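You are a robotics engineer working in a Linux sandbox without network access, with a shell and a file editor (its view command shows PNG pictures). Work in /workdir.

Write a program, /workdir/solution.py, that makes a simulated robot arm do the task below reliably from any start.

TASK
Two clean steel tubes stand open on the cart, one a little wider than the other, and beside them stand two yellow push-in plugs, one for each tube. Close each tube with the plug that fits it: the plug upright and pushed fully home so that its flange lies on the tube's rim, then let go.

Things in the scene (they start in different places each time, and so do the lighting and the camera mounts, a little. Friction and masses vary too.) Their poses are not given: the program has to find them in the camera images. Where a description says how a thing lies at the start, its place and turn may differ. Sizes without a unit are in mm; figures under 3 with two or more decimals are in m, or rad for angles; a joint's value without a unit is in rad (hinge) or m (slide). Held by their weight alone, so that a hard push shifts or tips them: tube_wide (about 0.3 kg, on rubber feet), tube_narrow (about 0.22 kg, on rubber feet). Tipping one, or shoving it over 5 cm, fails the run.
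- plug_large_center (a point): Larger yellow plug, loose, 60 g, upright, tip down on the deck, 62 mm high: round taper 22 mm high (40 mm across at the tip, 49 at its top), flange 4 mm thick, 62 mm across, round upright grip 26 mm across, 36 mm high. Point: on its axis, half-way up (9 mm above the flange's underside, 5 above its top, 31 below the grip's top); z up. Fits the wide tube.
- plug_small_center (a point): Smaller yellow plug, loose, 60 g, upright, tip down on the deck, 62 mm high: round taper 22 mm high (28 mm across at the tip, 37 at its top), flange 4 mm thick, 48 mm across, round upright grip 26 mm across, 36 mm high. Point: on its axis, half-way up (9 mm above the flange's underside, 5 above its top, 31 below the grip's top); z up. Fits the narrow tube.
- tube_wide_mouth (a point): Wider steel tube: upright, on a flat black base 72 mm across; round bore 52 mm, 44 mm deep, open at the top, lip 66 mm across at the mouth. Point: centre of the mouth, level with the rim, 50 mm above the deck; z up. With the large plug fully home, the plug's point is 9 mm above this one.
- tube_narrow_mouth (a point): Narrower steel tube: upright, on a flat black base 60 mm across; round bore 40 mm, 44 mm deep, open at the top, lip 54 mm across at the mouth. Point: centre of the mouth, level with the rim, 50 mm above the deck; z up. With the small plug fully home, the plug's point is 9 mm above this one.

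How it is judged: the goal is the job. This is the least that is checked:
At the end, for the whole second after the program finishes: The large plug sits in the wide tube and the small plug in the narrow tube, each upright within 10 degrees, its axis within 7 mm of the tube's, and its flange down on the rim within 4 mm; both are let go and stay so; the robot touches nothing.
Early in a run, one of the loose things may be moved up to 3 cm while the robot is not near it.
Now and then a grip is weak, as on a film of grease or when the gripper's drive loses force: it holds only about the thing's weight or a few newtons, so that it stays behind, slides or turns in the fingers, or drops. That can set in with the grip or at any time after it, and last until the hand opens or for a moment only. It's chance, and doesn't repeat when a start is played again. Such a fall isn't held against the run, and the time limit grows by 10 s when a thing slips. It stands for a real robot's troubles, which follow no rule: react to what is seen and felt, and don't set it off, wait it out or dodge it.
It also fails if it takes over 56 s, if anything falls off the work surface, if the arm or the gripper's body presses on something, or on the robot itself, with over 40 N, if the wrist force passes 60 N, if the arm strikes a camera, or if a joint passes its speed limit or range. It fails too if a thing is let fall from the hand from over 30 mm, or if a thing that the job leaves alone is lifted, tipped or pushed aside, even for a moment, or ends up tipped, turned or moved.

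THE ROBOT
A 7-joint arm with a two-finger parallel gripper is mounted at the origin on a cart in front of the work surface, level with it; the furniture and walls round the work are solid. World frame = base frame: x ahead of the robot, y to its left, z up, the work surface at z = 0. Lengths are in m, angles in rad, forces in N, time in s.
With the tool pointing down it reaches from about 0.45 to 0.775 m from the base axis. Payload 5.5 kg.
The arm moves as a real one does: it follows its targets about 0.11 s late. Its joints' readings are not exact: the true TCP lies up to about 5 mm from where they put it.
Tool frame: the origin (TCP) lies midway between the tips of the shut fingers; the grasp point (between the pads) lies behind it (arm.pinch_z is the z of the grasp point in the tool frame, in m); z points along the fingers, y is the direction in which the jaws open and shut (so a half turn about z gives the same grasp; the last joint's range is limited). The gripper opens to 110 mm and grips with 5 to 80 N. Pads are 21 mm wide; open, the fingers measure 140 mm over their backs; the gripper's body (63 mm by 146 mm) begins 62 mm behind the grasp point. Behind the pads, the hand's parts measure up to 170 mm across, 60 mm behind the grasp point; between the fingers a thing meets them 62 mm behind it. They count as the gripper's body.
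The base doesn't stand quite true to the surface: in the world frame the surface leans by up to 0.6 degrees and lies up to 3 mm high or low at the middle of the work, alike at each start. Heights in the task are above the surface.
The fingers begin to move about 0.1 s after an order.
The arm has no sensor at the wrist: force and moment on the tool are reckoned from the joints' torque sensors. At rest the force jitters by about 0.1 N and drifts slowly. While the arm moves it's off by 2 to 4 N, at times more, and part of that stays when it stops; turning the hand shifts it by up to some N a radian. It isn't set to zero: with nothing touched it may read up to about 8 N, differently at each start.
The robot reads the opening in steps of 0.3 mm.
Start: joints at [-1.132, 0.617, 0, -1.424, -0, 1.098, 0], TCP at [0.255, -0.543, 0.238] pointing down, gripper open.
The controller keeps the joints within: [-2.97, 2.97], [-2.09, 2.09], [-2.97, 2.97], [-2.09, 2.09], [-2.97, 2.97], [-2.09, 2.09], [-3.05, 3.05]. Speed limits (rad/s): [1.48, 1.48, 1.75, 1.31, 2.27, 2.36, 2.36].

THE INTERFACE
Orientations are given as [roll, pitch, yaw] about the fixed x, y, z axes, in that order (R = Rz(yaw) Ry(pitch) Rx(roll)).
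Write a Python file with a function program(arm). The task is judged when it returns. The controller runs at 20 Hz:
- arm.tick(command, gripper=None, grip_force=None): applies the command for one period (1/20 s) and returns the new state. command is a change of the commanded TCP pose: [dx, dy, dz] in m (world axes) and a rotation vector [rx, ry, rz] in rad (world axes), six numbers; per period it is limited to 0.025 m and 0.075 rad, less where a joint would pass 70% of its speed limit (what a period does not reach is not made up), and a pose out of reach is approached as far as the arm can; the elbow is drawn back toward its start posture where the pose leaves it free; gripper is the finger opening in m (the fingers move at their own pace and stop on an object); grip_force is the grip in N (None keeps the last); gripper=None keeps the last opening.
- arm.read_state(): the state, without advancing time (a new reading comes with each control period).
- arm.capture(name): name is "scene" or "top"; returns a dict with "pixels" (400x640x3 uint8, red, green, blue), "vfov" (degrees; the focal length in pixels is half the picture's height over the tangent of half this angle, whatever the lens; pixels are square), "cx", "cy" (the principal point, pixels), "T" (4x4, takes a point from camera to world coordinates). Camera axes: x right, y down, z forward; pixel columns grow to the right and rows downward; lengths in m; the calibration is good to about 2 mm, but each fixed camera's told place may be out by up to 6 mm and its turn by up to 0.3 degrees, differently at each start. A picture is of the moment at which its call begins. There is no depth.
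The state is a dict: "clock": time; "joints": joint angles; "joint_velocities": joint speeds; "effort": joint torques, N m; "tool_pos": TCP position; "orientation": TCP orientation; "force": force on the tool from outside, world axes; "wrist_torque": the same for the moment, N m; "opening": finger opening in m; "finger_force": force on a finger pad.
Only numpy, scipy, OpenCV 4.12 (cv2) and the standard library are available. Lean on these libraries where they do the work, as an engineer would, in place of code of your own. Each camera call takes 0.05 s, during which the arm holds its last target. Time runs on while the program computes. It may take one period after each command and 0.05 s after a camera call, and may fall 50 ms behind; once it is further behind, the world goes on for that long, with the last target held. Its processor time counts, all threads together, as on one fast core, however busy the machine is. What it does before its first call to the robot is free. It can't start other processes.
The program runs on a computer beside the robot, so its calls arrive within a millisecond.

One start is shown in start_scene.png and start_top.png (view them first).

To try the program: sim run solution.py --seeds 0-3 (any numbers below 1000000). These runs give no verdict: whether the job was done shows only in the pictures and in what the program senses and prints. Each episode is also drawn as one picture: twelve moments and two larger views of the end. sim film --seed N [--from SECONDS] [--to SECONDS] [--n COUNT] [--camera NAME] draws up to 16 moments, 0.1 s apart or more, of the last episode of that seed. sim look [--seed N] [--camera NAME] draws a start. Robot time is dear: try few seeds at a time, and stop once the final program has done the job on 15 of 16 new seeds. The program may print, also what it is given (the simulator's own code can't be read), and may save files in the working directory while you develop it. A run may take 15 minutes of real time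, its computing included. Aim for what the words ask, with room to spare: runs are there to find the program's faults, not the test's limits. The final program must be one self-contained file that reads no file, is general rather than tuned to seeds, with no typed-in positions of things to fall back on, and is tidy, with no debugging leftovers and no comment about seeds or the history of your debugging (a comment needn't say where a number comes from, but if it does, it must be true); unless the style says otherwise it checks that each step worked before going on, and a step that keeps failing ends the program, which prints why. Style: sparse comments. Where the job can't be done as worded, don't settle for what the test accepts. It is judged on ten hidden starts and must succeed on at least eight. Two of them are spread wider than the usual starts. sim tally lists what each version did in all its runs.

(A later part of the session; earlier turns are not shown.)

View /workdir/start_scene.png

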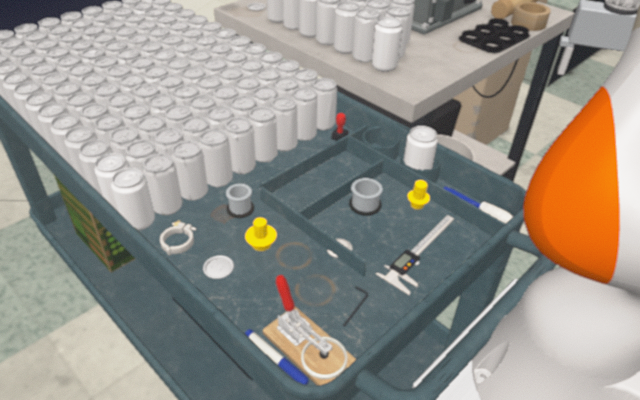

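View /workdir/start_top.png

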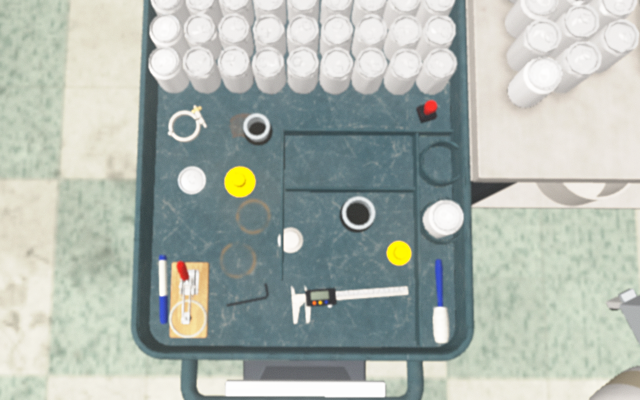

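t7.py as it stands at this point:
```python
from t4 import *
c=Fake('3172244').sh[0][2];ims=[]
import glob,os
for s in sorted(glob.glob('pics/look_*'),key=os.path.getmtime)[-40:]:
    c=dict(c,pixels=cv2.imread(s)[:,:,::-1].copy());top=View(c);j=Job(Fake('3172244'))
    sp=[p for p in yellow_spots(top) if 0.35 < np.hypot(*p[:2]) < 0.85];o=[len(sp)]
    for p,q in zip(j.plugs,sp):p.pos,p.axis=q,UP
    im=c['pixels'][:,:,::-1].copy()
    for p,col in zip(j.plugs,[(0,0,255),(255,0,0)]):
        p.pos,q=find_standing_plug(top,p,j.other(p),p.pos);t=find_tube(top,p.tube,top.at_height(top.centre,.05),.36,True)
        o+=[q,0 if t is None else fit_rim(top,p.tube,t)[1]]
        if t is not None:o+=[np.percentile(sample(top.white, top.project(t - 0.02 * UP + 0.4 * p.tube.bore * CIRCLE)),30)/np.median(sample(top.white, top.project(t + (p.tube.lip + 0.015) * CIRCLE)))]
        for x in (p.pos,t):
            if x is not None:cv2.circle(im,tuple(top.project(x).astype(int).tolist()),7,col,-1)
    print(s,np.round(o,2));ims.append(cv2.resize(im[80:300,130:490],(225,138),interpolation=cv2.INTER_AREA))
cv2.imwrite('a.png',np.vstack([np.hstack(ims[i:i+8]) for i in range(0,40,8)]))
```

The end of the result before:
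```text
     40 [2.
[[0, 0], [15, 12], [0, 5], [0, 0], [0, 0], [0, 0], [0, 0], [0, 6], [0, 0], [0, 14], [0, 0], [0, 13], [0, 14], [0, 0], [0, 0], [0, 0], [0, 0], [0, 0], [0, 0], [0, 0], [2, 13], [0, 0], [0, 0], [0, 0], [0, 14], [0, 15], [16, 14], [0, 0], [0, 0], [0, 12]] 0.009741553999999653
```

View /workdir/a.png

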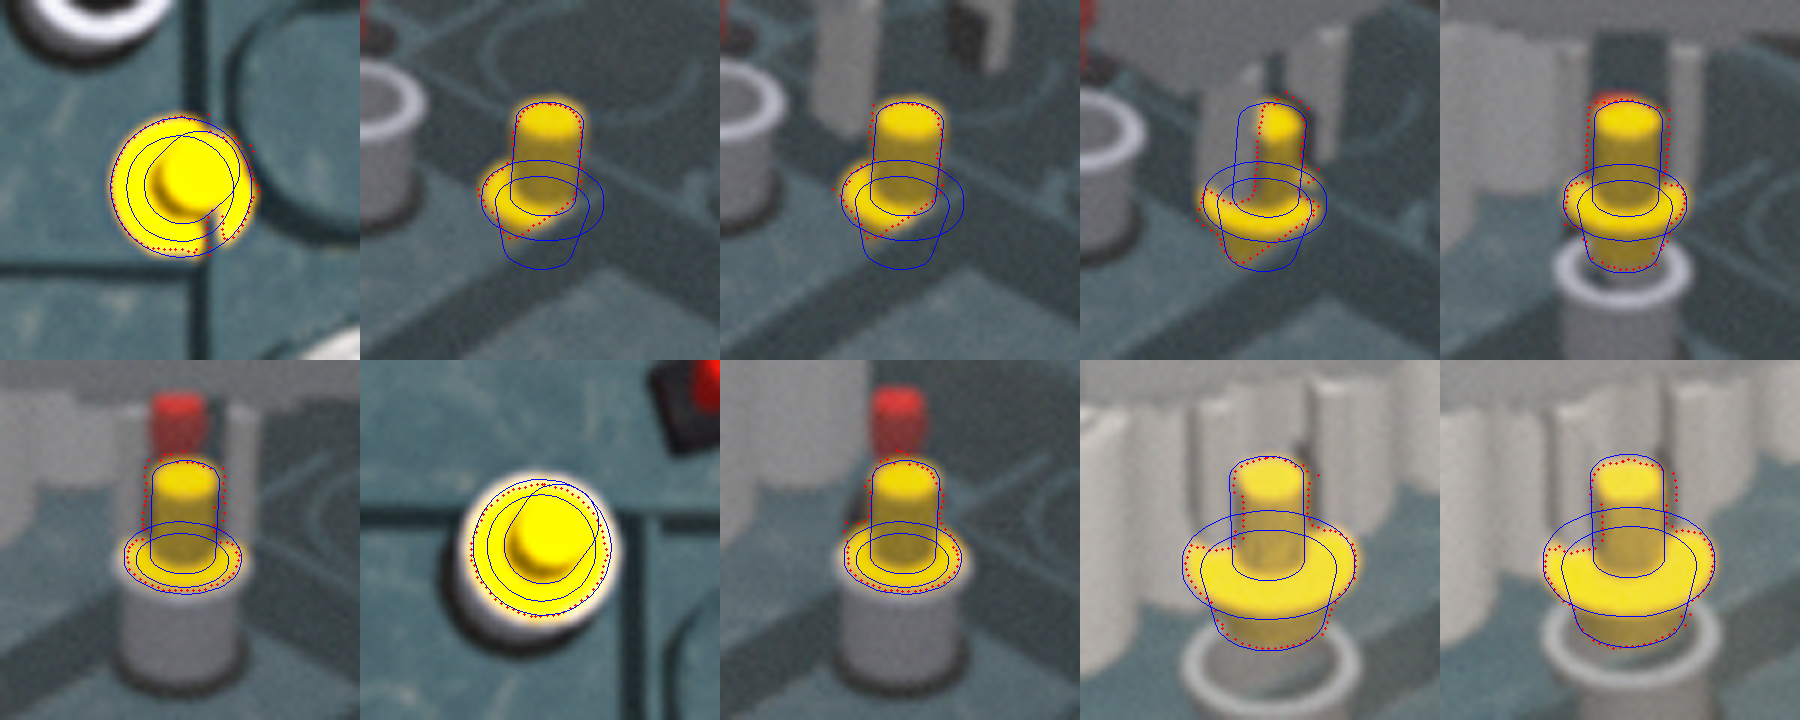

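```bash
cd /workdir; python3 - <<'E'
import glob,cv2,numpy as np
o=[]
for f in glob.glob('pics/look_*'):
    b,g,r=cv2.split(cv2.imread(f)[265:350,140:235].astype(float));m=(r>150)&(g>.75*r)&(r-b>50)&(g<.93*r)&(cv2.dilate((b<40).astype(np.uint8)&(g>200),np.ones((9,9)))==0)
    o.append(round((b/g)[m].min(),2))
print(sorted(map(float,o))[:8])
E
awk 'length>120' solution.py; python3 -m pyflakes solution.py; wc -l solution.py; sed -n '1,75p;/^class Job/,$p' solution.py
```

```bash
cd /workdir; mv data/log_* old/; (cat solution.py dbg_tail.py; sed "s/and s.n==0/and s.n==0 and st['clock']>15/" inj_tail.py; echo DROP_AT=.045) > inj2.py; sim run inj2.py --seeds 13-15 | grep -v -e drawn -e hand_off; grep -h '==' data/log_* | grep -v check_held| cut -c1-100
```

```text
[0.57, 0.57, 0.58, 0.61, 0.61, 0.61, 0.61, 0.62]
960 solution.py
"""Close two steel tubes with their yellow push-in plugs."""
from dataclasses import dataclass, replace

import cv2
import numpy as np
from scipy.ndimage import map_coordinates
from scipy.optimize import least_squares
from scipy.spatial.transform import Rotation

UP = np.array([0.0, 0.0, 1.0])
RIM_HEIGHT = 0.050
# Levels on a plug's axis, from its centre.
TIP, FLANGE_UNDER, FLANGE_TOP, GRIP_MID, TOP = -0.031, -0.009, -0.005, 0.020, 0.031
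GRIP_RADIUS = 0.013
ANGLES = np.linspace(0, 2 * np.pi, 48, endpoint=False)
CIRCLE = np.c_[np.cos(ANGLES), np.sin(ANGLES), np.zeros(48)]
GAMMA = 2.2
LINEAR = (np.arange(256, dtype=np.float32) / 255) ** GAMMA
MIN_QUALITY = 0.3
FALLEN_TILT = np.radians(40)

PERIOD = 0.05
SHOULDER_HEIGHT, UPPER_ARM, FOREARM, WRIST_TO_TCP = 0.36, 0.42, 0.40, 0.284
BODY_EDGE = -0.150  # Tool z of the edge between the gripper body's side and its lit top.
DOWN = Rotation.from_rotvec([0, np.pi, 0])
BASE_TURN = Rotation.from_rotvec(0.007 * UP)  # Calibrated turn from the arm's readings to the cameras' frame.
OPENING = 0.054
GRIP_FORCE, PUSH_FORCE, BUMP_FORCE = 20, 7, 25
TRAVEL_HEIGHT = 0.2
MAX_LEAN = 1.12  # Keeps the wrist above the deck and the cart's edge.
CARRY_SPEED, FEEL_SPEED = 0.18, 0.005
TIME_LIMIT, SLIP_ALLOWANCE, MAX_ROUNDS = 56, 10, 5


class StepFailed(Exception):
    pass


class Slipped(StepFailed):
    pass


@dataclass(eq=False)
class Tube:
    name: str
    bore: float
    lip: float
    pos: np.ndarray = None


@dataclass(eq=False)
class Plug:
    name: str
    tip: float
    shoulder: float
    flange: float
    tube: Tube
    pos: np.ndarray = None
    axis: np.ndarray = None


def unit(v):
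    return v / np.linalg.norm(v)


def tilt(axis):
    return np.arccos(np.clip(axis[2], -1, 1))


def flat_distance(a, b):
    return np.linalg.norm((a - b)[..., :2], axis=-1)


def normals(axis):
    x, y, z = axis
class Job:
    def __init__(self, arm):
        self.arm = arm
        self.hand = Hand(arm)
        self.home = self.hand.pos, self.hand.rot
        self.plugs = [Plug("large plug", 0.020, 0.0245, 0.031, Tube("wide tube", 0.026, 0.033)),
                      Plug("small plug", 0.014, 0.0185, 0.024, Tube("narrow tube", 0.020, 0.027))]
        self.camera_poses = {}
        self.deck = np.zeros(3)
        self.clutter = None
        self.in_hand = None

    def look(self, name="scene"):
        return View(self.arm.capture(name), self.camera_poses.get(name))

    def other(self, plug):
        return self.plugs[plug is self.plugs[0]]

    def above_deck(self, point, height):
        return np.append(point[:2], self.deck @ np.append(point[:2], 1) + height)

    def heights(self, plug):
        other = self.other(plug)
        posts = [(p.tube.pos, p.tube.lip, p.tube.pos[2]) for p in self.plugs]
        posts.append((other.pos, other.flange, other.pos[2] + other.flange * np.sin(tilt(other.axis))))
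        posts.append((other.pos + GRIP_MID * other.axis, 0.016, other.pos[2] + TOP))
        return self.clutter.with_posts(posts)

    def facing(self, point):
        """Tool down, with the scene camera looking between the fingers."""
        x, y = (point - self.camera_poses["scene"][:3, 3])[:2]
        return tool_rotation(np.arctan2(y, x) * UP)

    @staticmethod
    def seated(plug):
        miss = plug.pos + FLANGE_UNDER * UP - plug.tube.pos
        return np.hypot(*miss[:2]) < 0.008 and abs(miss[2]) < 0.004 and tilt(plug.axis) < np.radians(5)

    def standing(self, plug):
        return abs(plug.pos[2] - self.above_deck(plug.pos, -TIP)[2]) < 0.0035 and tilt(plug.axis) < np.radians(5)

    def first_survey(self):
        views = top, scene = [View(self.arm.capture(name)) for name in ("top", "scene")]
        spots = [p for p in yellow_spots(top) if 0.35 < np.hypot(*p[:2]) < 0.85]
        if len(spots) < 2:
            raise StepFailed("the two plugs are not both in view")
        for plug, spot in zip(self.plugs, spots):
            plug.pos, plug.axis = spot, UP
        for plug in self.plugs:
            plug.pos, quality = find_standing_plug(top, plug, self.other(plug), plug.pos)
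            middle = top.at_height(top.centre, RIM_HEIGHT)
            plug.tube.pos = find_tube(top, plug.tube, middle, 0.36, dark_bore=True)
            if quality < MIN_QUALITY or plug.tube.pos is None:
                raise StepFailed(f"cannot make out the {plug.name} and its tube")
        things = self.plugs + [plug.tube for plug in self.plugs]
        guesses = [thing.pos for thing in things]
        sightings = [(0, i, top.project(pos)) for i, pos in enumerate(guesses)]
        for plug in self.plugs:
            plug.pos, _ = find_standing_plug(scene, plug, self.other(plug), plug.pos)
        for i, plug in enumerate(self.plugs):
            pos, quality = find_standing_plug(scene, plug, self.other(plug), guesses[i])
            if quality > MIN_QUALITY:
                sightings.append((1, i, scene.project(pos)))
            pos = find_tube(scene, plug.tube, plug.tube.pos, 0.03)
            if pos is not None:
                sightings.append((1, 2 + i, scene.project(pos)))
        if len(sightings) < 6:
            raise StepFailed("the scene camera shows too little of the work")
        poses, self.deck, points = align_cameras(views, sightings, guesses, [-TIP] * 2 + [RIM_HEIGHT] * 2)
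        top.pose, scene.pose = poses
        self.camera_poses = {"top": top.pose, "scene": scene.pose}
        for thing, point in zip(things, points):
            thing.pos = point
        self.clutter = Clutter(views, points)

    def survey(self, last_handled):
        """Clear the cameras' view and find the tubes and plugs again, however the plugs lie."""
        self.hand.rise(TRAVEL_HEIGHT)
        self.hand.move(*self.home)
        views = [self.look("top"), self.look()]
        for plug in (last_handled, self.other(last_handled)):
            self.locate_plug(plug, views)
            if not self.seated(plug):
                self.locate_tube(plug.tube, views[0])

    def locate_tube(self, tube, view):
        """Follow a tube that may have been moved; returns whether it was seen."""
        pos = find_tube(view, tube, tube.pos, 0.04)
        if pos is None:
            pos, share = fit_rim(view, tube, tube.pos)
            return share > 0.3 and flat_distance(pos, tube.pos) < 0.002
        if flat_distance(pos, tube.pos) > 0.0015:
            tube.pos = pos
        return True

    def locate_plug(self, plug, views):
        other = self.other(plug)
        spots = yellow_spots(views[0], ignore=other)
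        if not spots:
            raise StepFailed(f"the {plug.name} is out of sight")
        silhouettes = [s for s in (Silhouette(view, spots[0], other) for view in views) if s.visible]
        if len(silhouettes) < 2:
            raise StepFailed(f"the {plug.name} is hidden from a camera")
        rests = [(UP, -TIP), (UP, RIM_HEIGHT - FLANGE_UNDER)]
        for lean, height in lying_poses(plug):
            rests += [(np.sin(lean) * way + np.cos(lean) * UP, height) for way in CIRCLE[::4]]
        pixel = views[0].project(spots[0])
        starts = [(views[0].at_height(pixel, height) + 0.005 * axis * [1, 1, 0], axis) for axis, height in rests]
        starts.sort(key=lambda start: sum(np.abs(s.errors(plug, *start)).mean() for s in silhouettes))
        fits = []
        for start in starts[:8]:
            fits.append(fit_plug(plug, silhouettes, *start, np.eye(3), may_tilt=True))
            if fits[-1][2] > 0.75:
                break
        plug.pos, plug.axis, quality = max(fits, key=lambda fit: fit[2])
        if quality < MIN_QUALITY:
            raise StepFailed(f"cannot make out how the {plug.name} lies")
        if tilt(plug.axis) < np.radians(12):
            # A small tilt is hard to see, but it would also raise the plug.
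            upright = replace(plug, pos=fit_plug(plug, silhouettes, plug.pos, UP, np.eye(3))[0], axis=UP)
            if self.seated(upright) or self.standing(upright):
                plug.pos, plug.axis = upright.pos, UP

    def track_standing(self, plug, view, min_quality):
        """Follow a standing plug that may have been moved; returns whether it was seen."""
        pos, quality = find_standing_plug(view, plug, self.other(plug), self.above_deck(plug.pos, -TIP))
        seen = quality > min_quality and flat_distance(pos, plug.pos) < 0.045
        if seen:
            plug.pos, plug.axis = pos, UP
        return seen

    def track_leaning(self, plug, view, min_quality):
        silhouette = Silhouette(view, plug.pos, self.other(plug))
        if not silhouette.visible:
            return False
        pos, _, quality = fit_plug(plug, [silhouette], plug.pos, plug.axis, np.eye(3)[:2])
        if quality > min_quality:
            plug.pos = pos
        return quality > min_quality

    def watch_other(self, plug, view):
        if self.standing(self.other(plug)):
            self.track_standing(self.other(plug), view, 2 * MIN_QUALITY)

    def note_grasp(self, plug):
        self.in_hand = self.hand.rot.inv().apply([plug.pos - self.hand.pos, plug.axis])

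    def check_held(self, plug, view):
        """Measure the held plug, which may have slid between the pads."""
        hand = self.hand
        lever, axis = hand.rot.apply(self.in_hand)
        expected = hand.pos + lever
        plug.pos, plug.axis = expected, axis
        self.watch_other(plug, view)
        silhouette = Silhouette(view, expected, self.other(plug))
        silhouette.keep_near(plug_parts(view, plug, expected - 0.003 * UP, axis), 6)
        fingers = hand.pos + finger_corners(hand.state["opening"]) @ hand.rot.as_matrix().T
        silhouette.exclude(view.project(fingers))
        if not silhouette.visible:
            raise StepFailed(f"the {plug.name} is not seen in the hand")
        pos, _, quality = fit_plug(plug, [silhouette], expected, axis, [np.cross(view.heading(expected), UP), UP])
        if quality < MIN_QUALITY:
            raise StepFailed(f"the {plug.name} does not sit properly in the hand")
        plug.pos = pos
        self.note_grasp(plug)

    def tool_pose(self, pos, axis, rot=None):
        """The tool pose, turned least from rot, that puts the held plug at pos along axis."""
        rot = self.hand.rot if rot is None else rot
        rot = turn_onto(rot.apply(self.in_hand[1]), axis) * rot
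        return pos - rot.apply(self.in_hand[0]), rot

    def travel(self, plug, pos, rot, speed=0.5):
        """Go to a pose, or over it, high enough for the hand and its load to clear everything."""
        hand = self.hand
        shares = np.linspace(0, 1, 40)
        route = arc(hand.pos, pos, shares)
        start = swing_and_spin(hand.rot)
        rots = tool_rotation(start + np.outer(shares, swing_and_spin(rot) - start))
        shape = hand_points(OPENING)
        if hand.holding:
            shape = np.vstack([shape, self.in_hand[0] + box(*[[-0.031, 0, 0.031]] * 3)])
        points = route[:, None] + shape @ rots.as_matrix().transpose(0, 2, 1)
        shortfall = (self.heights(plug)(points) + 0.02 - points[..., 2]).max(1)
        if shortfall.max() > 0:
            level = (route[:, 2] + shortfall).max()
            hand.rise(level, speed=min(speed, 0.3))
            pos = np.append(pos[:2], max(pos[2], level))
        hand.move(pos, rot, speed=speed, exact=False)

    def approach(self, plug):
        """Hover over the plug and see where hand and plug really are."""
        hand = self.hand
        hand.tick(gripper=OPENING)
        self.travel(plug, plug.pos + 0.075 * UP, self.facing(plug.pos))
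        view = self.look()
        shift = hand_offset(view, hand.pos - hand.offset, hand.rot, hand.state["opening"])
        if shift is not None:
            hand.offset = shift
        self.track(plug, view)

    def track(self, plug, view):
        self.watch_other(plug, view)
        track = self.track_standing if self.standing(plug) else self.track_leaning
        if not track(plug, view, MIN_QUALITY):
            raise StepFailed(f"the {plug.name} is not where it was")

    def line_up(self, plug, rots, costs):
        """Stop just short of the plug in the best of the tool orientations; returns the grasp pose."""
        for _ in range(3):
            aimed_at = plug.pos
            pinch = plug.pos + GRIP_MID * plug.axis
            pinch[2] = max(pinch[2], self.above_deck(pinch, 0.022)[2])
            places = pinch - rots.apply(self.arm.pinch_z * UP)
            best = int(np.argmin(pose_costs(places, rots, self.heights(plug)) + costs))
            pos, rot = places[best], rots[best]
            before = pos - rot.apply(0.038 * UP)
            if self.hand.turn_to(rot) > 0.1 or flat_distance(before, self.hand.pos) > 0.01:
                self.travel(plug, np.append(before[:2], max(before[2], plug.pos[2] + 0.06)), rot)
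            self.hand.move(before, rot)
            self.track(plug, self.look())
            if flat_distance(plug.pos, aimed_at) < 0.003:
                plug.pos = aimed_at
                return pos, rot
        raise StepFailed(f"the {plug.name} keeps moving")

    def grasp(self, plug, rots, costs):
        pos, rot = self.line_up(plug, rots, costs)
        if self.hand.move(pos, rot, speed=0.07, touch=12):
            raise StepFailed(f"the hand met something on the way to the {plug.name}")
        self.hand.grip()
        jaw = rot.apply([0, 1, 0])
        plug.pos = plug.pos + jaw * (jaw @ (self.hand.pos - plug.pos))
        self.note_grasp(plug)

    def pick(self, plug):
        spins, leans, _ = box(np.radians(np.arange(-90, 91, 15)), [0, -0.12, 0.12, -0.25, 0.25], [0]).T
        rots = self.facing(plug.pos) * Rotation.from_euler("ZY", np.c_[spins, leans])
        self.grasp(plug, turn_onto(UP, plug.axis) * rots, 0.1 * np.abs(spins) + 2 * np.abs(leans))
        start = plug.pos[2]
        self.hand.move(self.hand.pos + 0.014 * plug.axis, speed=0.06)
        self.check_held(plug, self.look())
        if plug.pos[2] < start + 0.007:
            self.hand.release()
            raise Slipped(f"the {plug.name} stayed behind")

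    def carry(self, plug):
        hand, heights = self.hand, self.heights(plug)
        route = arc(plug.pos, plug.tube.pos, np.linspace(0, 1, 40))
        swept = route[:, None, None] + np.array([0.0, 0.018, 0.035])[:, None, None] * CIRCLE[::4]
        level = heights(swept).max() + 0.02 - TIP
        hand.rise(hand.pos[2] + level - plug.pos[2], speed=0.15)
        seat = plug.tube.pos - FLANGE_UNDER * UP
        spins = np.radians(np.arange(-45, 46, 15))
        rots = Rotation.from_rotvec(np.outer(spins, UP)) * self.tool_pose(seat, UP, self.facing(seat))[1]
        costs = pose_costs(seat - rots.apply(self.in_hand[0]), rots, heights) + np.abs(spins)
        hand.move(*self.tool_pose(np.append(seat[:2], level), UP, rots[int(costs.argmin())]), speed=CARRY_SPEED)
        hover = plug.tube.pos + (0.02 - TIP) * UP
        if level > hover[2] + 0.015:
            self.check_held(plug, self.look())
            hand.move(*self.tool_pose(hover, UP), speed=CARRY_SPEED)

    def insert(self, plug):
        hand, tube = self.hand, plug.tube
        view = self.look()
        self.check_held(plug, view)
        if not self.locate_tube(tube, view):
            raise StepFailed(f"the {tube.name} is not where it was")
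        hand.move(*self.tool_pose(tube.pos + (0.008 - TIP) * UP, UP), speed=0.1)
        self.check_held(plug, self.look())
        pos, rot = self.tool_pose(tube.pos - TIP * UP, UP)
        hand.move(pos + 0.003 * UP, rot, speed=0.04)
        if hand.move(pos - 0.003 * UP, rot, speed=FEEL_SPEED, touch=PUSH_FORCE):
            raise StepFailed(f"the {plug.name} caught on the rim")
        seat = tube.pos - FLANGE_UNDER * UP
        for _ in range(2):
            pos, rot = self.tool_pose(seat, UP)
            felt = (hand.move(pos + 0.0045 * UP, rot, speed=0.02, touch=PUSH_FORCE)
                    or hand.move(pos - 0.005 * UP, rot, speed=FEEL_SPEED, touch=PUSH_FORCE))
            self.check_held(plug, self.look())
            # One camera confuses height with distance; a firm stop near the seat settles it.
            if felt and abs(plug.pos[2] - seat[2]) < 0.006:
                plug.pos[2] = seat[2]
            if self.seated(plug):
                hand.release()
                hand.back_off()
                return
        raise StepFailed(f"the {plug.name} does not go home")

    def stand_up(self, plug):
        """Take a fallen plug by its grip and set it down again."""
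        way = unit(plug.axis * [1, 1, 0])
        leans = np.tile(np.radians(np.arange(-25, 56, 5)), 2)
        spins = np.arctan2(way[1], way[0]) + np.repeat([0, np.pi], len(leans) // 2)
        rots = tool_rotation(np.outer(leans, np.cross(UP, way)) + np.outer(spins, UP))
        askew = tilt(plug.axis) - leans
        # The hand will lean by askew once the plug is upright; too much of it takes a second turn.
        costs = 0.3 * np.maximum(leans, askew) + (askew > MAX_LEAN) + 10 * np.maximum(askew - 1.75, 0)
        self.grasp(plug, rots, costs + 0.05 * self.hand.turn_to(rots))
        self.set_down(plug)

    def set_down(self, plug):
        """Put the held plug on a free spot: upright if the hand can, else lying with its grip raised."""
        hand, heights = self.hand, self.heights(plug)
        here = hand.pos + hand.rot.apply(self.in_hand[0])
        spots = here + np.vstack([np.zeros(3)] + [r * CIRCLE[::6] for r in (0.04, 0.08, 0.12)])
        crowding = (heights(spots[:, None] + np.vstack([0.02 * CIRCLE, 0.04 * CIRCLE])) > 0).mean(1)
        remoteness = np.maximum(np.abs(np.hypot(*spots.T[:2]) - 0.56) - 0.09, 0)
        spot_costs = 10 * crowding + 30 * remoteness + 2 * flat_distance(spots, here) + 10 * self.clutter.litter(spots)
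        lean, lying_height = lying_poses(plug)[0]
        turns = Rotation.from_rotvec(np.outer(ANGLES[::2], UP))
        way = unit(hand.rot.apply(self.in_hand[1]) * [1, 1, 0] + 1e-9 * CIRCLE[0])
        raised = np.sin(lean) * way + np.cos(lean) * UP
        outwardness = turns.apply(way) @ unit(here)  # A grip that points away from the base is easier to take.
        options = []
        for axis, height, penalties in ((UP, -TIP, 0), (raised, lying_height, 4 - 0.5 * outwardness)):
            rots = turns * self.tool_pose(here, axis)[1]
            penalties = penalties + 0.15 * hand.turn_to(rots)
            for spot, spot_cost in zip(spots, spot_costs):
                rest = self.above_deck(spot, height)
                costs = pose_costs(rest - rots.apply(self.in_hand[0]), rots, heights) + penalties + spot_cost
                best = int(costs.argmin())
                options.append((costs[best], rest, rots[best]))
        _, rest, rot = min(options, key=lambda option: option[0])
        pos = rest - rot.apply(self.in_hand[0])
        if flat_distance(rest, here) > 0.005 or hand.turn_to(rot) > 0.2:
            self.travel(plug, pos + 0.02 * UP, rot, speed=CARRY_SPEED)
        if not hand.move(pos + 0.008 * UP, rot, speed=0.08, touch=12):
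            hand.move(pos - 0.008 * UP, rot, speed=1.5 * FEEL_SPEED, touch=5)
        plug.pos, plug.axis = rest, rot.apply(self.in_hand[1])
        hand.release()
        hand.back_off()

    def close_tube(self, plug):
        self.approach(plug)
        for _ in range(2):
            if tilt(plug.axis) > FALLEN_TILT:
                self.stand_up(plug)
                self.hand.rise(plug.pos[2] + 0.065)
                self.approach(plug)
        if tilt(plug.axis) > FALLEN_TILT:
            raise StepFailed(f"the {plug.name} could not be stood up")
        self.pick(plug)
        self.carry(plug)
        self.insert(plug)

    def free_hand(self, plug):
        if self.hand.holding and not self.hand.lost_load():
            try:
                return self.set_down(plug)
            except Slipped as trouble:
                print(f"While setting it down, {trouble}.")
        self.hand.release()
        self.hand.back_off()

    def run(self):
        retry(self.first_survey)
        deadline = TIME_LIMIT
        for _ in range(MAX_ROUNDS):
            try:
                for plug in [p for p in self.plugs if not self.seated(p)]:
                    self.close_tube(plug)
                problem = "a plug is not seated after being let go"
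            except StepFailed as trouble:
                problem = str(trouble)
                print(f"At {self.hand.state['clock']:.1f} s: {problem}.")
                if isinstance(trouble, Slipped):
                    deadline = TIME_LIMIT + SLIP_ALLOWANCE
                self.free_hand(plug)
            if self.hand.state["clock"] < deadline - 5:
                retry(lambda: self.survey(plug))
            if all(self.seated(p) for p in self.plugs):
                return
            if self.hand.state["clock"] > deadline - 14:
                raise StepFailed(f"{problem}, and there is no time to try again")
        raise StepFailed(f"{problem}, after {MAX_ROUNDS} rounds")


def retry(step, tries=3):
    for left in reversed(range(tries)):
        try:
            return step()
        except StepFailed:
            if not left:
                raise


def program(arm):
    cv2.setNumThreads(1)
    try:
        Job(arm).run()
        print("Both tubes are closed.")
    except StepFailed as trouble:
        print(f"Giving up: {trouble}.")
<stdin>:5: RuntimeWarning: invalid value encountered in divide
```

```text
seed 13: ran (51.0 s, 0.15 s of it while the program computed)
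  peaks (forces smoothed over 0.04 s; joint_speed as a share of its limit): {'wrist_N': 16.9, 'joint_speed': 0.54}
  printed:
    At 19.4 s: the plug slipped out of the fingers.
    Both tubes are closed.
    id 3455985
     22.8 == survey l pos [544.2, -147.3, 59.6] tilt 0.0 rel [1.0, -0.0, 9.6] | s pos [465.1, -93.6, 26.1] tilt 63.8 rel [-203.2, -113.1, -23.5]
     49.6 == survey l pos [544.2, -147.3, 59.6] tilt 0.0 rel [1.0, -0.0, 9.6] | s pos [669.8, 18.4, 58.3] tilt 0.0 rel [1.6, -1.1, 8.7]
seed 14: stopped at 56.00 s: out of time (56.0 s, 0.28 s of it while the program computed)
  peaks (forces smoothed over 0.04 s; joint_speed as a share of its limit): {'wrist_N': 15.41, 'joint_speed': 0.7}
  printed:
    At 18.2 s: the plug slipped out of the fingers.
    id 3205561
     22.0 == survey l pos [525.8, -4.9, 59.1] tilt 0.0 rel [1.1, 0.9, 9.1] | s pos [555.8, -157.5, 19.7] tilt 107.4 rel [-101.5, -329.9, -30.3]
seed 15: ran (51.29 s, 0.19 s of it while the program computed)
  peaks (forces smoothed over 0.04 s; joint_speed as a share of its limit): {'wrist_N': 13.06, 'joint_speed': 0.7}
  printed:
    At 18.5 s: the plug slipped out of the fingers.
    Both tubes are closed.
    id 3245655
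     22.1 == survey l pos [576.5, 6.4, 58.2] tilt 0.0 rel [1.2, -0.8, 8.8] | s pos [446.3, 22.5, 24.3] tilt 62.9 rel [-229.6, 36.4, -24.7]
     49.8 == survey l pos [576.5, 6.5, 58.3] tilt 0.0 rel [1.2, -0.8, 8.9] | s pos [677.9, -14.1, 57.4] tilt 0.0 rel [2.0, -0.3, 8.4]
3 run
  0.0 == first_survey l pos [560.8, 114.7, 31.1] tilt 0.0 rel [36.1, 120.6, -18.9] | s pos [579.5, -
  2.6 == approach l pos [561.0, 114.7, 31.1] tilt 0.0 rel [36.3, 120.6, -18.9]
  4.8 == grasp l pos [561.0, 114.7, 31.1] tilt 0.0 rel [36.3, 120.6, -18.9]
 12.5 == insert l pos [525.1, -5.6, 59.0] tilt 0.0 rel [0.4, 0.3, 9.0]
 14.0 == approach s pos [578.6, -155.1, 30.7] tilt 0.0 rel [-93.3, -322.9, -19.3]
 15.9 == grasp s pos [578.6, -155.1, 30.7] tilt 0.0 rel [-93.3, -322.9, -19.3]
 22.0 == survey l pos [525.8, -4.9, 59.1] tilt 0.0 rel [1.1, 0.9, 9.1] | s pos [555.8, -157.5, 19.7]
 24.1 == approach s pos [555.8, -158.5, 19.7] tilt 107.4 rel [-101.5, -330.9, -30.3]
 27.8 == grasp s pos [555.8, -158.5, 19.7] tilt 107.4 rel [-101.5, -330.9, -30.3]
 34.7 == set_down s pos [555.8, -158.5, 25.3] tilt 65.6 rel [-101.5, -330.9, -24.7]
 36.4 == approach s pos [555.3, -152.6, 25.3] tilt 65.6 rel [-102.0, -325.0, -24.7]
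 39.4 == grasp s pos [555.3, -152.6, 25.3] tilt 65.6 rel [-102.0, -325.0, -24.7]
 45.3 == set_down s pos [555.3, -152.6, 30.8] tilt 0.0 rel [-102.0, -325.0, -19.3]
 47.1 == approach s pos [556.1, -150.4, 30.8] tilt 0.0 rel [-101.3, -322.8, -19.3]
 49.5 == grasp s pos [556.1, -150.4, 30.8] tilt 0.0 rel [-101.3, -322.8, -19.3]
 56.0 == insert s pos [657.6, 173.0, 88.6] tilt 0.0 rel [0.3, 0.5, 38.5]
  0.0 == first_survey l pos [446.5, -164.9, 31.1] tilt 0.0 rel [-140.8, -195.7, -18.3] | s pos [414.
  1.9 == approach l pos [446.5, -164.9, 31.1] tilt 0.0 rel [-140.9, -195.6, -18.3]
  4.1 == grasp l pos [446.5, -164.9, 31.1] tilt 0.0 rel [-140.9, -195.6, -18.3]
 12.6 == insert l pos [575.6, 7.5, 58.4] tilt 0.0 rel [0.4, 0.3, 9.0]
 14.0 == approach s pos [415.0, 90.8, 31.2] tilt 0.0 rel [-261.0, 104.6, -17.8]
 15.9 == grasp s pos [415.0, 90.8, 31.2] tilt 0.0 rel [-261.0, 104.6, -17.8]
 22.1 == survey l pos [576.5, 6.4, 58.2] tilt 0.0 rel [1.2, -0.8, 8.8] | s pos [446.3, 22.5, 24.3] t
 24.3 == approach s pos [446.2, 22.3, 24.3] tilt 62.9 rel [-229.7, 36.2, -24.7]
 27.9 == grasp s pos [446.2, 22.3, 24.3] tilt 62.9 rel [-229.7, 36.2, -24.7]
 33.5 == set_down s pos [486.2, 22.3, 30.9] tilt 0.0 rel [-189.7, 36.2, -18.1]
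 36.0 == approach s pos [484.7, 22.9, 30.9] tilt 0.0 rel [-191.2, 36.7, -18.1]
 37.8 == grasp s pos [484.7, 22.9, 30.9] tilt 0.0 rel [-191.2, 36.7, -18.1]
 46.8 == insert s pos [676.7, -13.2, 58.0] tilt 0.0 rel [0.7, 0.6, 9.0]
 49.8 == survey l pos [576.5, 6.5, 58.3] tilt 0.0 rel [1.2, -0.8, 8.9] | s pos [677.9, -14.1, 57.4] 
  0.0 == first_survey l pos [504.2, 165.9, 30.5] tilt 0.0 rel [-39.0, 313.2, -19.5] | s pos [448.5, 
  2.7 == approach l pos [504.2, 166.0, 30.5] tilt 0.0 rel [-39.1, 313.2, -19.5]
  4.8 == grasp l pos [504.2, 166.0, 30.5] tilt 0.0 rel [-39.1, 313.3, -19.5]
 13.7 == insert l pos [543.8, -147.0, 59.0] tilt 0.0 rel [0.5, 0.3, 9.0]
 14.9 == approach s pos [448.6, -167.6, 31.2] tilt 0.0 rel [-205.3, -207.5, -18.4]
 16.8 == grasp s pos [448.6, -167.6, 31.2] tilt 0.0 rel [-205.3, -207.5, -18.4]
 22.8 == survey l pos [544.2, -147.3, 59.6] tilt 0.0 rel [1.0, -0.0, 9.6] | s pos [465.1, -93.6, 26.
 24.8 == approach s pos [465.1, -93.6, 26.1] tilt 63.8 rel [-203.2, -113.1, -23.5]
 27.5 == grasp s pos [465.1, -93.6, 26.1] tilt 63.8 rel [-203.2, -113.1, -23.5]
 32.9 == set_down s pos [465.1, -93.6, 31.0] tilt 0.0 rel [-203.2, -113.1, -18.5]
 35.8 == approach s pos [447.6, -110.9, 31.0] tilt 0.0 rel [-220.6, -130.4, -18.5]
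 38.1 == grasp s pos [447.6, -110.9, 31.0] tilt 0.0 rel [-220.6, -130.4, -18.5]
 46.5 == insert s pos [668.6, 19.7, 58.6] tilt 0.0 rel [0.4, 0.2, 9.0]
 49.6 == survey l pos [544.2, -147.3, 59.6] tilt 0.0 rel [1.0, -0.0, 9.6] | s pos [669.8, 18.4, 58.3
```

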